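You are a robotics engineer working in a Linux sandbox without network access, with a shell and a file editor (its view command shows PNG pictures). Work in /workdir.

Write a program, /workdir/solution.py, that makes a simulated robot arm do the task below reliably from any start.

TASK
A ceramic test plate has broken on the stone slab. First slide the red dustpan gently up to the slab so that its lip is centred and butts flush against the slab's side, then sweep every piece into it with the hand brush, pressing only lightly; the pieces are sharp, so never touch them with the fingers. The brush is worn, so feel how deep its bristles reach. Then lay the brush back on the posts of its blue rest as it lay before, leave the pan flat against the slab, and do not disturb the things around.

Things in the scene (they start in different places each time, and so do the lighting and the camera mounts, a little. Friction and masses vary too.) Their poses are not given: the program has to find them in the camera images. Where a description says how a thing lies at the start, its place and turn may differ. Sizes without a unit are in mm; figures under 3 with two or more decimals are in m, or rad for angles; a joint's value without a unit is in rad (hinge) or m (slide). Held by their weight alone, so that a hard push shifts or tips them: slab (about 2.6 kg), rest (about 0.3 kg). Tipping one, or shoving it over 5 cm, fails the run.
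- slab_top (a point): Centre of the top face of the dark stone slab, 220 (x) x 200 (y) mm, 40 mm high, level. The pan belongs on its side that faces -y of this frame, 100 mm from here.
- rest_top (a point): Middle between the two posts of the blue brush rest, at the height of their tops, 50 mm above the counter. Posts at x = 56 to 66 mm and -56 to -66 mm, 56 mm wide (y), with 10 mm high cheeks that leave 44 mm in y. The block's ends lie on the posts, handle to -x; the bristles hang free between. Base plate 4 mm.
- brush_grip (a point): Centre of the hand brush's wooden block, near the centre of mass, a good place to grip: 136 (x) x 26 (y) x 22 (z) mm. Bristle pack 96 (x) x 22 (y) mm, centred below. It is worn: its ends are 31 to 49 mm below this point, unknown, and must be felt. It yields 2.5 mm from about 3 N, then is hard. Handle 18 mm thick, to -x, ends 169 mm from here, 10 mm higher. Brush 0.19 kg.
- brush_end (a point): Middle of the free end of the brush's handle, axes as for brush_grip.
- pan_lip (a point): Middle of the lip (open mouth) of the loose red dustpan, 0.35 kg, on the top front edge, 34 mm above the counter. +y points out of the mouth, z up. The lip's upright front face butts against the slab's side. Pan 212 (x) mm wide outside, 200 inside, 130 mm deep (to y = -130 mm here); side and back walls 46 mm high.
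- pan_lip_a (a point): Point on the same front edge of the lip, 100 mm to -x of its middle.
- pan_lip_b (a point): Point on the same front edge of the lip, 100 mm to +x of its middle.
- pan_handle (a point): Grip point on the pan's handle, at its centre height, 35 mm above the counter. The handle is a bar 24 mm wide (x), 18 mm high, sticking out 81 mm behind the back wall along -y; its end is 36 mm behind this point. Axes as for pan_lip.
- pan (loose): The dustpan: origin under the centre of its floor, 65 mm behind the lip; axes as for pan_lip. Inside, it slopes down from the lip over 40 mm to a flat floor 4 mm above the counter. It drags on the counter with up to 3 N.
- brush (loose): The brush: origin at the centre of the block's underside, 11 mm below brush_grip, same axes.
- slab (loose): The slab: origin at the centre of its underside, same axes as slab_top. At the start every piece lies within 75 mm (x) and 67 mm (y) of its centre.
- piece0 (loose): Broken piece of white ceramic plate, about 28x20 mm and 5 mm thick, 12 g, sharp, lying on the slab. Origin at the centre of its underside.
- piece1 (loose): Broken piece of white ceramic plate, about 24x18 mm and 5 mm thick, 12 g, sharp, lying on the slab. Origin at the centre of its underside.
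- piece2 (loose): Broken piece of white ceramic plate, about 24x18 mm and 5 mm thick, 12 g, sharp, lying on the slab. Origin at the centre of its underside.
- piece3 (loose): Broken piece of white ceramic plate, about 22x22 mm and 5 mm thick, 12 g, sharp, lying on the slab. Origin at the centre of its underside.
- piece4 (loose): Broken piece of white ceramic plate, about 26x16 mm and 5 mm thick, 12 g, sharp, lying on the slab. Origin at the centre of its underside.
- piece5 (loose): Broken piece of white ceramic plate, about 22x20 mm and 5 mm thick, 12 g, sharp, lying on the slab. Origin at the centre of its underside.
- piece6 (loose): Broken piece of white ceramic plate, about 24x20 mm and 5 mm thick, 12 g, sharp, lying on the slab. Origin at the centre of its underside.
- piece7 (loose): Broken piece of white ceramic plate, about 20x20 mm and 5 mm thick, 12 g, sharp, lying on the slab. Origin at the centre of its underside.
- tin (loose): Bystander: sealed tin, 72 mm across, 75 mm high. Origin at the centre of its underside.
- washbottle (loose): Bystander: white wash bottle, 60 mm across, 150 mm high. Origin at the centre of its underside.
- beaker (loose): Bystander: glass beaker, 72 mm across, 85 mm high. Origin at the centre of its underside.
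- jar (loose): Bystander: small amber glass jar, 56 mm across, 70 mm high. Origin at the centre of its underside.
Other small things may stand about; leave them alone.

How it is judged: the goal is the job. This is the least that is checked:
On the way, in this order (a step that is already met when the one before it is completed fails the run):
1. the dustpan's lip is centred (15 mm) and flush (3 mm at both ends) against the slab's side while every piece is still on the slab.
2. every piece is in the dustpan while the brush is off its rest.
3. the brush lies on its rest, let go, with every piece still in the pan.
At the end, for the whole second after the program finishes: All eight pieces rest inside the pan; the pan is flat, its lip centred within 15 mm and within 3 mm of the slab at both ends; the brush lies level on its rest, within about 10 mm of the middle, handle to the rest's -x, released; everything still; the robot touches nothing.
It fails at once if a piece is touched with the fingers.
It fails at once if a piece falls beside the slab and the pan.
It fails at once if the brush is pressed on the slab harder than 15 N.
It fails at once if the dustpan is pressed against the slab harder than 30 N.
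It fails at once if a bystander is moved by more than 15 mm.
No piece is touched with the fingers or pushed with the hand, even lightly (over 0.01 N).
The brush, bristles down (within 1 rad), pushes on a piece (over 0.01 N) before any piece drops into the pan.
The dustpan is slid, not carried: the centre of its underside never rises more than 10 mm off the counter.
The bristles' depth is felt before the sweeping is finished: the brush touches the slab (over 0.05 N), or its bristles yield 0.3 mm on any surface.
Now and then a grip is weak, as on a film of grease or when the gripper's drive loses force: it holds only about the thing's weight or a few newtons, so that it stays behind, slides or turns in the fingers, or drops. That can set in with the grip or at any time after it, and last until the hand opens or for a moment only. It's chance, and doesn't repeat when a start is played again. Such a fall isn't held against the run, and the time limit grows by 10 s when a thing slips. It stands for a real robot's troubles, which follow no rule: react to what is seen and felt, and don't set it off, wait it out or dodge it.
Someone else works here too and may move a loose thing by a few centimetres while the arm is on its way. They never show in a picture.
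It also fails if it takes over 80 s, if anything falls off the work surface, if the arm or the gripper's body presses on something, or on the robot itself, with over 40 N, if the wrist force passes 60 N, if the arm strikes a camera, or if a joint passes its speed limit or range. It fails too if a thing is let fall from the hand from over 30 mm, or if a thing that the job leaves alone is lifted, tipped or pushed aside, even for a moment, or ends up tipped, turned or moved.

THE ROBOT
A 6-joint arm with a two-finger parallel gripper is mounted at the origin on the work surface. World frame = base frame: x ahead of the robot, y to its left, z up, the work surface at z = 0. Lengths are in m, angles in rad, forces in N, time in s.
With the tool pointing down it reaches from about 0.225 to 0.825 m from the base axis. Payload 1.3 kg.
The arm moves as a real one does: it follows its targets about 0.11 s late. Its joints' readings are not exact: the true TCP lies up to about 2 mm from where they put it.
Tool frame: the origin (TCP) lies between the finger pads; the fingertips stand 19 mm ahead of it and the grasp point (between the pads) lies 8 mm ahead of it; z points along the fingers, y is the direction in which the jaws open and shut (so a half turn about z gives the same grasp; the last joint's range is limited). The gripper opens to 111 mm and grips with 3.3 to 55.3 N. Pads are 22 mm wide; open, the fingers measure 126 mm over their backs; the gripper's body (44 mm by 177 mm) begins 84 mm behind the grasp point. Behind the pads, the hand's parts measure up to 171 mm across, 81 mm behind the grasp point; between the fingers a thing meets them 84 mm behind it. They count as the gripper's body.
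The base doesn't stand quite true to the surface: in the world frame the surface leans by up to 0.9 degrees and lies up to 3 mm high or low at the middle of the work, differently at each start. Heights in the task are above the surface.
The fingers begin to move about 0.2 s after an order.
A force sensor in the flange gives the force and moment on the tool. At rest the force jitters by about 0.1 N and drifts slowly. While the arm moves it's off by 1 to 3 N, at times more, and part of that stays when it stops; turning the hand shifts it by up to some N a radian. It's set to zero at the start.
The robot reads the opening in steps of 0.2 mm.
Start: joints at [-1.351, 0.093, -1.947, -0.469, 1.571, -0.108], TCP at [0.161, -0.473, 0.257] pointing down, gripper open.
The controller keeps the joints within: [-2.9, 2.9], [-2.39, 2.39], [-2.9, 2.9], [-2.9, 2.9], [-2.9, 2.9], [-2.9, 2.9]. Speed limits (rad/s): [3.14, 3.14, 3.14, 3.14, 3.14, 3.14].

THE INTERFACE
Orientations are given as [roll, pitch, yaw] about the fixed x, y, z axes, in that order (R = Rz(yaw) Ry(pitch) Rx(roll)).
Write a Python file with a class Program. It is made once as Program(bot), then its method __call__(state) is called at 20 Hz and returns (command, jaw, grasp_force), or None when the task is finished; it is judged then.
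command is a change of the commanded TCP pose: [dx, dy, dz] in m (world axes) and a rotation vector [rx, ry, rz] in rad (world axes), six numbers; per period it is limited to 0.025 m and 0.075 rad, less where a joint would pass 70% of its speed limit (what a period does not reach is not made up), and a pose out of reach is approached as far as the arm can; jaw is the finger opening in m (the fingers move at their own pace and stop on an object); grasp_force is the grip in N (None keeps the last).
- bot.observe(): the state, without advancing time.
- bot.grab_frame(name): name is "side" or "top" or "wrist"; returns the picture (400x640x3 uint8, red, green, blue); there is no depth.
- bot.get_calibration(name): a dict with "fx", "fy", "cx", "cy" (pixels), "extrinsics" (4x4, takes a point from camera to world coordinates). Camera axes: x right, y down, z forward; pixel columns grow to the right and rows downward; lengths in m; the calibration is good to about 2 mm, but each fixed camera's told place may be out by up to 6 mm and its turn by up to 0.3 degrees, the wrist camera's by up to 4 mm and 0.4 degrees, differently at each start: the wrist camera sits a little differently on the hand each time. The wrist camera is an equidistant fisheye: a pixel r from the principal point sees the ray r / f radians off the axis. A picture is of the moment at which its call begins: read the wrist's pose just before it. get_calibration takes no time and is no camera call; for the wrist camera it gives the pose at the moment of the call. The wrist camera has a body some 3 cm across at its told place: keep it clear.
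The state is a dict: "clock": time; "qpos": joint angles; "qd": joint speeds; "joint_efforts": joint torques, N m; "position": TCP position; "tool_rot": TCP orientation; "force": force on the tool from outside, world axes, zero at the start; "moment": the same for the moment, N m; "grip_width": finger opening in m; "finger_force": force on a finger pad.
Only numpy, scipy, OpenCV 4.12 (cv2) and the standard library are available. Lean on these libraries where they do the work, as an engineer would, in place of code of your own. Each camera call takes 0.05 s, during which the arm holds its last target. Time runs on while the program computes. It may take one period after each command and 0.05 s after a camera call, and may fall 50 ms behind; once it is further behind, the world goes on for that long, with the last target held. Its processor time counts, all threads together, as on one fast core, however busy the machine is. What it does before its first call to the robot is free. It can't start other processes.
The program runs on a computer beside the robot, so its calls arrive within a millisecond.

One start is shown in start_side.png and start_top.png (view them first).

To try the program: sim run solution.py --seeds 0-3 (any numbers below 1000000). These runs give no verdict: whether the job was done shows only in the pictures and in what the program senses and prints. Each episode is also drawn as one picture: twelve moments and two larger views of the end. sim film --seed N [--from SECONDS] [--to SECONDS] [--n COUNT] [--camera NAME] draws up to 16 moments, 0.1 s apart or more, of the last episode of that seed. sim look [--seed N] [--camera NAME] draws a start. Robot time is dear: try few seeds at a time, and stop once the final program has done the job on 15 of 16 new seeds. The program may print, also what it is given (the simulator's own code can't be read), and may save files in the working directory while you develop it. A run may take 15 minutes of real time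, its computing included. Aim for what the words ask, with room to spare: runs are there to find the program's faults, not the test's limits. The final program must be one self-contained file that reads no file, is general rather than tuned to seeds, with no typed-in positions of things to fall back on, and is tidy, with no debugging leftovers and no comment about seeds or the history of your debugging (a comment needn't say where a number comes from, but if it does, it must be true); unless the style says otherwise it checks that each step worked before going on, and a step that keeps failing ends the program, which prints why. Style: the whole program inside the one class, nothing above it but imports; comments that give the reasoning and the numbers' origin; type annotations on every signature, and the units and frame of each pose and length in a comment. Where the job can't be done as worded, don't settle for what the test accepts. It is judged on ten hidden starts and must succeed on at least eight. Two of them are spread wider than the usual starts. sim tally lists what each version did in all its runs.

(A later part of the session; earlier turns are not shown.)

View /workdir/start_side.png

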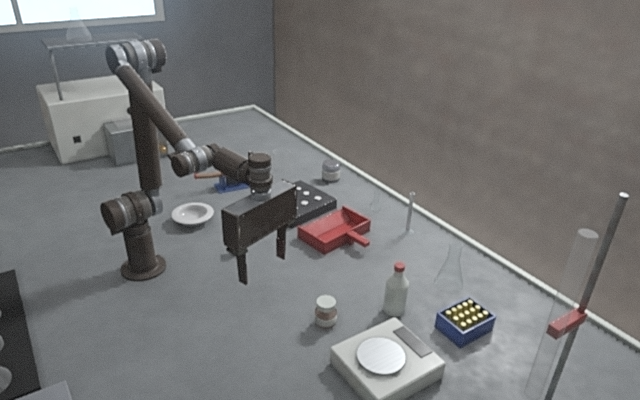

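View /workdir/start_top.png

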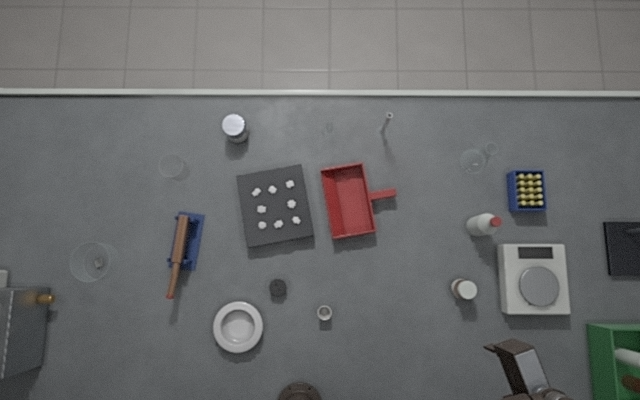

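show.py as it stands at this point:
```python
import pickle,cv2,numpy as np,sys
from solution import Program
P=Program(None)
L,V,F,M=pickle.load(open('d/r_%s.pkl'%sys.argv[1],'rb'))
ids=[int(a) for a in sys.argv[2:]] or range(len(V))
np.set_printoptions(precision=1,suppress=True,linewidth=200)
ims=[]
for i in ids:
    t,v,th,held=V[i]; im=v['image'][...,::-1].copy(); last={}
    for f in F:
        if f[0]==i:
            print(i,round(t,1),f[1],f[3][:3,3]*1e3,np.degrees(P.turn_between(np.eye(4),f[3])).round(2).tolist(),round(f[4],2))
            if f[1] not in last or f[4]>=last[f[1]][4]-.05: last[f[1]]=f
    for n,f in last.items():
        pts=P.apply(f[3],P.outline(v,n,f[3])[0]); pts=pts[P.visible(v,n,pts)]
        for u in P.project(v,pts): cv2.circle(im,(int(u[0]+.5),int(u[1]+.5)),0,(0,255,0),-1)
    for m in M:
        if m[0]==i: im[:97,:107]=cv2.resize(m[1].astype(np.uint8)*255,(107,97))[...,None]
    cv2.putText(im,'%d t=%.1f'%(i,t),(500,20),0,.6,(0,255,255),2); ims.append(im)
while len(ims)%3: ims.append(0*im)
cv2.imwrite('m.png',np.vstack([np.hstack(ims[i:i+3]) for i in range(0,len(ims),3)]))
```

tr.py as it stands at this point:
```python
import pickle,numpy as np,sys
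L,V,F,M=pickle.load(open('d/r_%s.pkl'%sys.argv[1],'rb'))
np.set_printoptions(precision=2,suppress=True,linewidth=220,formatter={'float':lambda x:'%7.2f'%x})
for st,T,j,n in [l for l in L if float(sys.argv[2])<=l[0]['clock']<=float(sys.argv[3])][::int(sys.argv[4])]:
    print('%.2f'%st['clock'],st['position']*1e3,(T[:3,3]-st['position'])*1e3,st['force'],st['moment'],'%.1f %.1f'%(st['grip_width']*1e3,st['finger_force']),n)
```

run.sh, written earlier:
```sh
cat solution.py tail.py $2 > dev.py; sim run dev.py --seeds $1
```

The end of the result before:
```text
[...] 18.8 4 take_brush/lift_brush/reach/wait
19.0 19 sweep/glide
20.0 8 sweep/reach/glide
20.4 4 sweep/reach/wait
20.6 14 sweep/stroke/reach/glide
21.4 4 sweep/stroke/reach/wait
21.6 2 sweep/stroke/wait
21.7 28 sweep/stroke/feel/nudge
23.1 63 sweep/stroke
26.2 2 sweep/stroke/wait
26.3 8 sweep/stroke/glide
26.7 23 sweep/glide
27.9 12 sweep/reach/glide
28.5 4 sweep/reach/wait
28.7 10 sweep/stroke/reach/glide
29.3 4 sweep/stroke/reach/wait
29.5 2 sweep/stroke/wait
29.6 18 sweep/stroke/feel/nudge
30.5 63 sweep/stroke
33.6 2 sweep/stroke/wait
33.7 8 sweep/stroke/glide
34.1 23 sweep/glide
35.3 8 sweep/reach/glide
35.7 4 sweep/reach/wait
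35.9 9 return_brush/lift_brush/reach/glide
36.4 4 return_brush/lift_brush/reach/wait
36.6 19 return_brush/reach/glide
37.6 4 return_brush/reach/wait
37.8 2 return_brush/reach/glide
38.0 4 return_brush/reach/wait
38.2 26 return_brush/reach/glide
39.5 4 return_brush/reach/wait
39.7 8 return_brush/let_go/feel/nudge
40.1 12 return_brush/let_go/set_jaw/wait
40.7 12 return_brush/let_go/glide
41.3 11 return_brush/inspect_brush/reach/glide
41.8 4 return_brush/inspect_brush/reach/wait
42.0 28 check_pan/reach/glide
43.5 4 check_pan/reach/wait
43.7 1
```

```bash
cd /workdir; cat > p.py <<'E'
PLAN={55532:('sweep/glide',8,.4),55083:('take_brush/lift_brush/reach/glide',12,.4),68599:('sweep/stroke',20,5.),74244:('sweep/stroke/reach/glide',3,.4),59806:('sweep/glide',15,.4),40746:('return_brush/reach/glide',7,.4)}
E
sh run.sh 3-8 "inj.py p.py" | cut -c1-150
```

```text
seed 3: ran (26.82 s, 0.47 s of it while the program computed)
  peaks (forces smoothed over 0.04 s; joint_speed as a share of its limit): {'wrist_N': 7.43, 'joint_speed': 0.42}
  printed:
     14.3 s  the lip is +0.8 mm off centre and -0.1 mm from the slab
     18.0 s  slip [0. 0. 0.] [-0. -0. -0.] 0.96
     19.1 s  slip [-0.06  0.16 -0.25] [-0.01  0.95 -0.16] 0.96
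    INJECT 19.48 sweep/glide [0.57 0.37 0.13]
     20.2 s  the fingers have lost the 26 mm block; setting it down to grip it anew
     25.5 s  giving up: the brush can't be made out in the wrist picture
    d/r_55532.pkl
seed 4: ran (27.7 s, 0.45 s of it while the program computed)
  peaks (forces smoothed over 0.04 s; joint_speed as a share of its limit): {'wrist_N': 8.32, 'joint_speed': 0.48}
  printed:
     13.2 s  the lip is +0.9 mm off centre and -0.7 mm from the slab
     17.8 s  slip [0. 0. 0.] [ 0. -0. -0.] 0.96
     18.9 s  slip [ 0.11  0.02 -0.27] [-0.01  1.54 -0.18] 0.99
    INJECT 19.6 sweep/glide [0.57 0.35 0.13]
     20.3 s  the fingers have lost the 26 mm block; setting it down to grip it anew
     26.4 s  giving up: the brush can't be made out in the wrist picture
    d/r_59806.pkl
seed 5: ran (22.2 s, 0.4 s of it while the program computed)
  peaks (forces smoothed over 0.04 s; joint_speed as a share of its limit): {'wrist_N': 3.7, 'joint_speed': 0.49}
  printed:
      9.5 s  the pan has slipped in the fingers; gripping it anew
     20.9 s  giving up: the slab can't be made out in the wrist picture
    d/r_55083.pkl
seed 6: ran (33.55 s, 0.45 s of it while the program computed)
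  peaks (forces smoothed over 0.04 s; joint_speed as a share of its limit): {'wrist_N': 8.39, 'joint_speed': 0.43}
  printed:
     13.8 s  the lip is -1.1 mm off centre and 0.7 mm from the slab
     17.4 s  slip [-0. -0. -0.] [-0. -0. -0.] 0.96
     18.5 s  slip [-0.26 -0.07 -1.1 ] [-0.   -0.49 -0.01] 0.96
     20.1 s  slip [ 0.41 -0.12  1.8 ] [ 0.02 -1.75  0.23] 0.96
     20.1 s  lip -0.7 mm off centre, gap 3.7 mm
     22.0 s  the bristles reach 46.4 mm deep; sweeping at x = -31 mm
    INJECT 22.95 sweep/stroke [0.53 0.21 0.1 ]
     27.4 s  slip [ 0.42 -0.18  1.13] [0.   2.97 0.04] 0.00
     27.4 s  the brush has shifted in the fingers; setting it down to grip it anew
     32.2 s  giving up: the brush can't be made out in the wrist picture
    d/r_68599.pkl
seed 7: ran (25.02 s, 0.42 s of it while the program computed)
  peaks (forces smoothed over 0.04 s; joint_speed as a share of its limit): {'wrist_N': 8.25, 'joint_speed': 0.39}
  printed:
     13.4 s  the lip is -1.5 mm off centre and -1.2 mm from the slab
     17.1 s  slip [-0.  0.  0.] [-0. -0.  0.] 0.97
     18.1 s  slip [-0.05 -0.1  -0.72] [0.01 0.45 0.09] 0.97
     19.6 s  slip [ 0.73 -0.02  3.84] [-0.01  1.19 -0.08] 0.99
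     19.6 s  lip -0.8 mm off centre, gap 1.6 mm
    INJECT 19.77 sweep/stroke/reach/glide [0.59 0.16 0.11]
     20.5 s  the fingers have lost the 26 mm block; setting it down to grip it anew
     23.7 s  giving up: the brush can't be made out in the wrist picture
    d/r_74244.pkl
seed 8: ran (57.79 s, 0.49 s of it while the program computed)
  peaks (forces smoothed over 0.04 s; joint_speed as a share of its limit): {'wrist_N': 8.25, 'joint_speed': 0.39}
  printed:
     13.5 s  the lip is -0.7 mm off centre and -0.3 mm from the slab
     17.5 s  slip [0. 0. 0.] [0. 0. 0.] 0.97
     18.5 s  slip [-0.38 -0.23 -2.33] [ 0.01 -1.09  0.15] 0.99
     20.3 s  slip [ 0.13 -0.18  0.17] [ 0.01 -1.48  0.19] 0.96
     20.3 s  lip -0.8 mm off centre, gap 3.5 mm
     22.5 s  the bristles reach 42.6 mm deep; sweeping at x = -29 mm
     27.8 s  slip [ 0.09 -0.15 -0.11] [ 0.01 -1.62  0.22] 0.97
     27.8 s  lip -0.5 mm off centre, gap 3.6 mm
     30.0 s  the bristles reach 42.1 mm deep; sweeping at x = +30 mm
     35.5 s  slip [ 0.14 -0.1   0.22] [ 0.01 -1.25  0.17] 0.99
     35.5 s  lip -0.7 mm off centre, gap 4.0 mm
     36.2 s  slip [ 0.13 -0.13  0.21] [ 0.01 -1.2   0.19] 0.99
    INJECT 36.58 return_brush/reach/glide [0.51 0.15 0.12]
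     37.3 s  the fingers have lost the 26 mm block; setting it down to grip it anew
     45.1 s  slip [ 0. -0.  0.] [0. 0. 0.] 1.00
     46.3 s  slip [-0.03  0.01 -0.3 ] [-0.   -0.09 -0.04] 0.99
     47.7 s  slip [0.03 0.03 0.06] [-0.   -0.27 -0.01] 1.00
     47.7 s  lip -0.8 mm off centre, gap 3.9 mm
     48.4 s  slip [-0.05 -0.03 -0.46] [ 0.   -0.29  0.02] 1.00
     49.8 s  slip [-0.19 -0.1  -2.93] [-0.    0.38 -0.04] 0.99
     54.5 s  the brush lies +0.9, -0.1 mm from the rest's middle 0.009291039427645052
     56.4 s  the lip is -1.0 mm off centre and -0.2 mm from the slab
     56.4 s  done
    d/r_40746.pkl
seed 3 drawn, picture: /workdir/pics/film_26_3.png
seed 4 drawn, picture: /workdir/pics/film_26_4.png
seed 5 drawn, picture: /workdir/pics/film_26_5.png
seed 6 drawn, picture: /workdir/pics/film_26_6.png
seed 7 drawn, picture: /workdir/pics/film_26_7.png
seed 8 drawn, picture: /workdir/pics/film_26_8.png
6 run
```

```bash
cd /workdir; python3 - <<'E'
import cv2,numpy as np
ims=[cv2.resize(cv2.imread(f'pics/film_26_{s}.png')[-450:],None,fx=.8,fy=.8) for s in (3,4,5,6,7,8)]
cv2.imwrite('e.png',np.vstack([np.hstack(ims[i:i+2]) for i in (0,2,4)]))
E
python3 show.py 55083; python3 tr.py 55083 6.5 21 4
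```

View /workdir/e.png

View /workdir/m.png

```text
0 0.0 slab [563.1 218.5  40. ] [0.0, 0.0, -5.01] 0.83
0 0.0 pan [535.4  41.5  34. ] [0.0, 0.0, -17.83] 0.97
0 0.0 brush [536.2 443.5  61. ] [0.0, 0.0, -2.45] 0.88
1 3.4 slab [560.4 216.4  40.3] [0.0, 0.0, -5.32] 1.0
1 3.4 pan [532.2  42.   32. ] [0.0, 0.0, -18.09] 1.0
2 4.8 pan [533.9  42.8  32. ] [0.0, 0.0, -18.16] 0.9
3 6.2 pan [535.   42.1  32. ] [0.0, 0.0, -18.46] 0.91
4 7.0 pan [543.   41.4  32. ] [0.0, 0.0, -20.95] 0.79
4 7.0 pan [432.6  11.   32. ] [0.0, 0.0, -21.9] 0.07
5 8.8 pan [544.3 109.5  32.6] [-0.0, 0.05, -3.61] 0.8
5 8.8 pan [493.5  74.5  32.6] [0.01, 0.05, -22.23] 0.03
6 11.3 slab [560.  210.4  40.3] [0.0, 0.0, -4.83] 0.62
6 11.3 slab [560.  208.6  40.3] [0.0, 0.0, -5.42] 0.8
6 11.3 pan [539.  108.2  33.5] [-0.0, 0.05, -2.59] 0.97
7 12.7 pan [539.6 108.6  33.5] [-0.0, 0.05, -2.42] 0.88
8 14.1 pan [540.6 108.1  33.5] [-0.0, 0.05, -2.62] 0.88
9 14.9 pan [543.9 110.2  33.5] [-0.0, 0.05, -3.9] 0.87
10 15.6 pan [549.8 103.3  33.4] [0.08, 0.16, -5.7] 0.83
10 15.6 pan [582.9  50.8  33.4] [0.06, 0.17, 16.21] 0.16
11 20.8 slab [564.5 214.6  40.3] [0.0, 0.0, -5.11] 0.56
11 20.8 slab [564.3 214.   40.3] [0.0, 0.0, -4.86] 0.59
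12 20.8 slab [564.4 214.4  40.3] [0.0, 0.0, -5.14] 0.54
12 20.8 slab [564.4 214.4  40.3] [0.0, 0.0, -5.11] 0.54
13 20.9 slab [564.4 214.5  40.3] [0.0, 0.0, -5.2] 0.55
13 20.9 slab [564.4 214.5  40.3] [0.0, 0.0, -5.19] 0.55
6.50 [ 479.68 -124.07   41.22] [  -0.34    0.61   -0.21] [   2.11    0.12    0.05] [   0.00   -0.13   -0.02] 80.0 0.0 dock_pan/grip_pan/set_jaw/wait
6.70 [ 479.65 -124.13   41.22] [  -0.32    0.67   -0.21] [   2.13    0.11    0.03] [   0.01   -0.13   -0.03] 62.8 0.0 dock_pan/grip_pan/set_jaw/wait
6.90 [ 479.66 -124.15   41.24] [  -0.33    0.68   -0.23] [   1.99    0.06    0.03] [  -0.00   -0.12   -0.02] 31.3 0.0 dock_pan/grip_pan/set_jaw/wait
7.15 [ 479.65 -124.20   41.30] [   0.04    1.11   -0.38] [   2.42    0.02    1.01] [   0.04   -0.04   -0.06] 23.8 20.0 dock_pan/slide_pan
7.35 [ 479.75 -124.23   41.26] [   3.25    4.65    0.58] [   1.54    0.28    3.31] [   0.10    0.16   -0.09] 23.8 20.0 dock_pan/slide_pan
7.55 [ 481.50 -124.25   41.27] [   9.22   12.83    1.47] [  -0.24   -0.80    3.00] [   0.02   -0.05   -0.00] 23.8 20.0 dock_pan/slide_pan
7.75 [ 491.15 -112.92   41.43] [  10.71   13.28    1.06] [   1.18   -0.91   -0.24] [  -0.26   -0.09   -0.03] 23.8 20.0 dock_pan/slide_pan
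7.95 [ 504.21  -97.80   41.64] [   9.83   11.04    0.44] [   1.24   -0.74   -0.07] [  -0.34    0.06   -0.01] 23.8 20.0 dock_pan/slide_pan
8.15 [ 516.92  -84.05   41.72] [   7.58    8.37    0.08] [   0.99   -1.50    0.76] [  -0.34    0.11   -0.01] 23.8 20.0 dock_pan/slide_pan
8.35 [ 526.72  -73.90   41.79] [   4.41    5.23    0.01] [   0.90   -0.82    1.28] [  -0.33    0.17    0.02] 23.8 20.0 dock_pan/slide_pan
8.55 [ 532.15  -68.28   41.84] [   1.31    2.07   -0.02] [   0.66   -0.52    1.34] [  -0.35    0.17    0.00] 23.8 20.0 dock_pan/slide_pan
8.75 [ 533.56  -66.85   41.85] [   0.00    0.75    0.06] [   0.56   -1.15    1.26] [  -0.38    0.16   -0.00] 23.8 20.0 dock_pan/slide_pan/wait
9.00 [ 533.63  -66.80   41.87] [  -0.07    0.71    0.04] [   0.35   -1.20    1.06] [  -0.38    0.14    0.02] 23.8 20.0 dock_pan/set_jaw/wait
9.20 [ 534.52  -61.68   41.62] [  -0.96   -4.42    0.29] [   1.19   -0.51   -0.01] [  -0.02   -0.08   -0.05] 33.7 0.0 dock_pan/set_jaw/wait
9.40 [ 534.82  -58.71   41.72] [  -1.26   -7.39    0.19] [   1.29    0.32   -0.38] [  -0.02   -0.06   -0.02] 58.6 0.0 dock_pan/set_jaw/wait
9.60 [ 534.62  -58.65   41.53] [  -1.05   -7.45    8.22] [   1.40   -0.33    0.47] [  -0.01   -0.08   -0.02] 60.0 0.0 dock_pan/rise/glide
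9.80 [ 532.50  -59.37   53.19] [   1.06   -6.73   28.97] [   1.30   -1.00   -0.53] [  -0.02   -0.07   -0.02] 69.9 0.0 dock_pan/rise/glide
10.00 [ 534.65  -60.10   82.67] [  -1.08   -5.83    7.45] [   0.96    0.04    0.86] [   0.00   -0.08   -0.03] 100.8 0.0 dock_pan/reach/glide
10.20 [ 532.65  -62.58   88.59] [   1.90   12.32   12.96] [   1.18    0.12   -0.69] [  -0.00   -0.07   -0.02] 109.9 0.0 dock_pan/reach/glide
10.40 [ 533.97  -47.13  108.33] [   3.65   46.20   29.19] [   0.30   -0.92   -0.54] [  -0.08   -0.07   -0.03] 110.1 0.0 dock_pan/reach/glide
10.60 [ 538.89    9.08  149.13] [   2.80   55.21   35.93] [   0.79    0.16   -0.25] [  -0.02   -0.07   -0.01] 110.1 0.0 dock_pan/reach/glide
10.80 [ 543.18   78.24  195.64] [   1.59   35.37   25.39] [   2.47    0.65   -0.12] [  -0.01   -0.08   -0.02] 110.1 0.0 dock_pan/reach/glide
11.00 [ 545.20  120.27  225.55] [   0.54    9.01    6.90] [   1.27    1.09    0.72] [   0.07   -0.05   -0.03] 110.1 0.0 dock_pan/reach/glide
11.20 [ 545.42  128.38  231.59] [   0.33    1.08    0.99] [   1.41   -0.08   -0.35] [  -0.00   -0.07   -0.03] 110.1 0.0 dock_pan/reach/wait
11.45 [ 545.72  128.54  232.14] [  -0.01   -0.20   -0.12] [   1.20    0.04   -0.28] [  -0.01   -0.06   -0.04] 110.1 0.0 dock_pan/grip_pan/reach/glide
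11.65 [ 546.00  128.39  232.29] [  -1.62  -17.69  -10.62] [   1.25    0.81   -0.23] [   0.06   -0.03   -0.01] 110.1 0.0 dock_pan/grip_pan/reach/glide
11.85 [ 545.03  101.30  219.65] [  -4.70  -44.55  -29.67] [   1.38    0.32    0.68] [   0.08   -0.07   -0.01] 85.4 0.0 dock_pan/grip_pan/reach/glide
12.05 [ 541.85   40.58  187.13] [  -6.60  -51.54  -36.92] [   1.49    1.04    0.46] [   0.04   -0.04   -0.01] 80.0 0.0 dock_pan/grip_pan/reach/glide
12.25 [ 537.05  -26.35  149.19] [  -5.22  -30.32  -25.82] [   1.99    0.30    0.05] [  -0.02   -0.06   -0.03] 80.0 0.0 dock_pan/grip_pan/reach/glide
12.45 [ 533.51  -65.73  127.72] [  -2.44   -0.85  -10.17] [   1.30   -0.28   -0.48] [   0.02   -0.09   -0.03] 80.0 0.0 dock_pan/grip_pan/reach/glide
12.65 [ 532.27  -67.76  120.98] [  -1.20    1.17   -3.43] [   1.28   -0.44    0.13] [  -0.00   -0.09   -0.02] 80.0 0.0 dock_pan/grip_pan/reach/wait
12.90 [ 532.90  -61.50  117.64] [  -1.27   -4.90  -15.09] [   0.99    1.33    0.15] [   0.11   -0.08   -0.03] 80.0 0.0 dock_pan/grip_pan/close_in/glide
13.10 [ 531.73  -64.97   96.01] [   0.46   -1.26   -8.46] [   0.80    0.80   -0.99] [   0.00   -0.07   -0.04] 80.0 0.0 dock_pan/grip_pan/close_in/glide
13.30 [ 533.05  -63.04   87.90] [  -0.86   -3.19   -5.83] [   1.24    0.74    0.21] [   0.07   -0.10   -0.04] 80.0 0.0 dock_pan/grip_pan/close_in/reach/glide
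13.50 [ 533.06  -64.91   78.11] [  -0.87   -1.31  -15.87] [   1.07    0.00    0.54] [  -0.01   -0.05   -0.01] 80.0 0.0 dock_pan/grip_pan/close_in/reach/glide
13.70 [ 532.25  -65.50   56.78] [  -0.06   -0.73  -11.63] [   1.12    0.15   -0.58] [   0.02   -0.07   -0.01] 80.0 0.0 dock_pan/grip_pan/close_in/reach/glide
13.90 [ 532.06  -65.73   43.95] [   0.14   -0.49   -1.40] [   1.32    0.18   -0.08] [   0.03   -0.09   -0.03] 80.0 0.0 dock_pan/grip_pan/close_in/reach/wait
14.10 [ 532.54  -65.89   43.19] [  -0.35   -0.33   -0.64] [   0.97    0.04    0.43] [   0.02   -0.07   -0.03] 80.0 0.0 dock_pan/grip_pan/wait
14.35 [ 532.56  -65.91   43.20] [  -0.36   -0.31   -0.66] [   1.14    0.07    0.24] [   0.01   -0.08   -0.02] 80.0 0.0 dock_pan/grip_pan/set_jaw/wait
14.55 [ 532.56  -65.92   43.22] [  -0.37   -0.31   -0.67] [   1.05   -0.05    0.58] [   0.01   -0.07   -0.02] 70.1 0.0 dock_pan/grip_pan/set_jaw/wait
14.75 [ 532.55  -65.93   43.20] [  -0.35   -0.30   -0.66] [   0.95   -0.09    0.33] [   0.00   -0.08   -0.02] 39.2 0.0 dock_pan/grip_pan/set_jaw/wait
15.00 [ 532.57  -65.97   43.30] [  -0.27   -0.84   -0.76] [   1.10    0.00    1.58] [   0.04    0.01   -0.02] 23.8 20.0 dock_pan/slide_pan
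15.20 [ 532.55  -66.16   43.02] [   0.70   -6.17   -0.03] [  -0.29    1.95    3.36] [   0.38    0.25    0.00] 23.8 20.0 dock_pan/slide_pan
15.40 [ 532.06  -71.21   42.80] [   1.47   -2.74    0.69] [   1.21    1.42    2.71] [   0.32    0.08   -0.01] 23.8 20.0 dock_pan/slide_pan/wait
15.65 [ 532.42  -73.25   42.93] [   1.19    0.10    0.56] [   0.94    1.14    1.22] [   0.26    0.06    0.04] 23.8 20.0 dock_pan/slide_pan/feel/nudge
15.85 [ 532.50  -73.76   42.92] [   1.26    2.20    0.57] [   0.74    0.55    0.19] [   0.16    0.11    0.07] 23.8 20.0 dock_pan/slide_pan/feel/nudge
16.05 [ 532.55  -73.89   42.92] [   1.36    3.93    0.57] [   0.45    0.22   -0.80] [   0.05    0.10    0.10] 23.8 20.0 dock_pan/slide_pan/feel/nudge
16.25 [ 532.82  -72.85   43.02] [   1.24    4.48    0.47] [   0.96   -0.80   -1.78] [  -0.12   -0.00   -0.00] 23.8 20.0 dock_pan/slide_pan/feel/nudge
16.45 [ 533.45  -69.98   43.09] [   0.76    3.21    0.40] [   1.58   -0.74   -1.47] [  -0.13    0.01   -0.02] 23.8 20.0 dock_pan/slide_pan/feel/nudge
16.65 [ 533.84  -67.52   43.12] [   0.52    2.34    0.37] [   1.14   -0.45   -0.96] [  -0.13    0.02   -0.02] 23.8 20.0 dock_pan/slide_pan/feel/nudge
16.85 [ 534.07  -65.97   43.15] [   0.44    2.38    0.34] [   0.88   -0.97   -0.87] [  -0.14    0.05   -0.01] 23.8 20.0 dock_pan/slide_pan/feel/nudge
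17.05 [ 534.41  -63.86   43.20] [   0.21    1.33    0.03] [   1.12   -0.86   -0.92] [  -0.14    0.06   -0.03] 23.8 20.0 dock_pan/slide_pan/nudge
17.25 [ 534.84  -62.15   43.30] [  -0.16   -0.79   -1.47] [   1.17   -0.43   -1.46] [  -0.06    0.10    0.01] 23.8 20.0 dock_pan/slide_pan/nudge
17.45 [ 535.67  -61.66   43.90] [  -1.01   -1.31   -2.46] [   0.74   -0.52   -1.90] [  -0.08    0.20    0.05] 23.8 20.0 dock_pan/set_jaw/wait
17.65 [ 536.88  -60.49   44.24] [  -2.22   -2.49   -2.79] [   0.60   -0.21    0.12] [  -0.01   -0.06   -0.03] 33.7 0.0 dock_pan/set_jaw/wait
17.85 [ 536.63  -57.30   43.03] [  -1.98   -5.68   -1.59] [   0.78   -0.49   -0.48] [  -0.01   -0.05   -0.02] 58.6 0.0 dock_pan/set_jaw/wait
18.05 [ 536.05  -61.01   42.82] [  -1.40   -1.97    6.55] [   1.53    0.13    0.48] [  -0.02   -0.07   -0.02] 60.0 0.0 dock_pan/check_pan/rise/glide
18.25 [ 532.11  -60.41   52.68] [   2.55   -2.57   29.40] [   1.10    0.18   -1.19] [  -0.01   -0.07   -0.03] 60.0 0.0 dock_pan/check_pan/rise/glide
18.45 [ 534.06  -61.05   82.13] [   0.59   -1.90    7.89] [   1.63   -0.47    0.56] [  -0.01   -0.07   -0.03] 60.0 0.0 dock_pan/check_pan/reach/glide
18.65 [ 533.58  -61.22   87.68] [   0.59    0.58    4.29] [   1.04   -0.20   -0.26] [  -0.00   -0.06   -0.02] 60.0 0.0 dock_pan/check_pan/reach/glide
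18.85 [ 533.15  -61.11   92.99] [  -0.91    9.72    6.76] [   1.24    0.04   -0.38] [  -0.02   -0.07   -0.03] 85.0 0.0 dock_pan/check_pan/reach/glide
19.05 [ 531.94  -52.43  104.21] [  -3.40   18.80   10.46] [   0.53   -0.07   -0.62] [  -0.01   -0.05   -0.04] 108.9 0.0 dock_pan/check_pan/reach/glide
19.25 [ 528.70  -32.91  121.58] [  -5.37   24.27   14.10] [   0.80   -1.11    0.28] [  -0.01   -0.01   -0.02] 109.9 0.0 dock_pan/check_pan/reach/glide
19.45 [ 521.38   -6.16  142.04] [  -4.11   26.60   18.09] [  -0.82   -0.41    0.79] [  -0.04    0.03   -0.00] 110.1 0.0 dock_pan/check_pan/reach/glide
19.65 [ 515.54   24.62  166.79] [  -4.33   24.89   17.79] [  -0.88    0.24   -0.71] [  -0.06    0.06    0.02] 110.1 0.0 dock_pan/check_pan/reach/glide
19.85 [ 509.57   55.14  190.56] [  -3.57   19.36   15.03] [  -0.95   -0.65    0.16] [  -0.10    0.09    0.05] 110.1 0.0 dock_pan/check_pan/reach/glide
20.05 [ 504.73   78.59  210.13] [  -2.43   13.67   10.38] [  -2.31   -2.21    0.22] [  -0.13    0.10    0.08] 110.1 0.0 dock_pan/check_pan/reach/glide
20.25 [ 501.45   94.16  223.18] [  -1.08    7.35    5.12] [  -1.56   -2.19    0.11] [  -0.15    0.11    0.10] 110.1 0.0 dock_pan/check_pan/reach/glide
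20.45 [ 500.01  101.66  229.25] [  -0.13    2.17    0.99] [  -1.70   -2.41    0.01] [  -0.16    0.10    0.10] 110.1 0.0 dock_pan/check_pan/reach/glide
20.65 [ 499.86  103.72  230.40] [   0.02    0.13   -0.14] [  -1.44   -2.98   -0.16] [  -0.17    0.10    0.11] 110.1 0.0 dock_pan/check_pan/reach/wait
```

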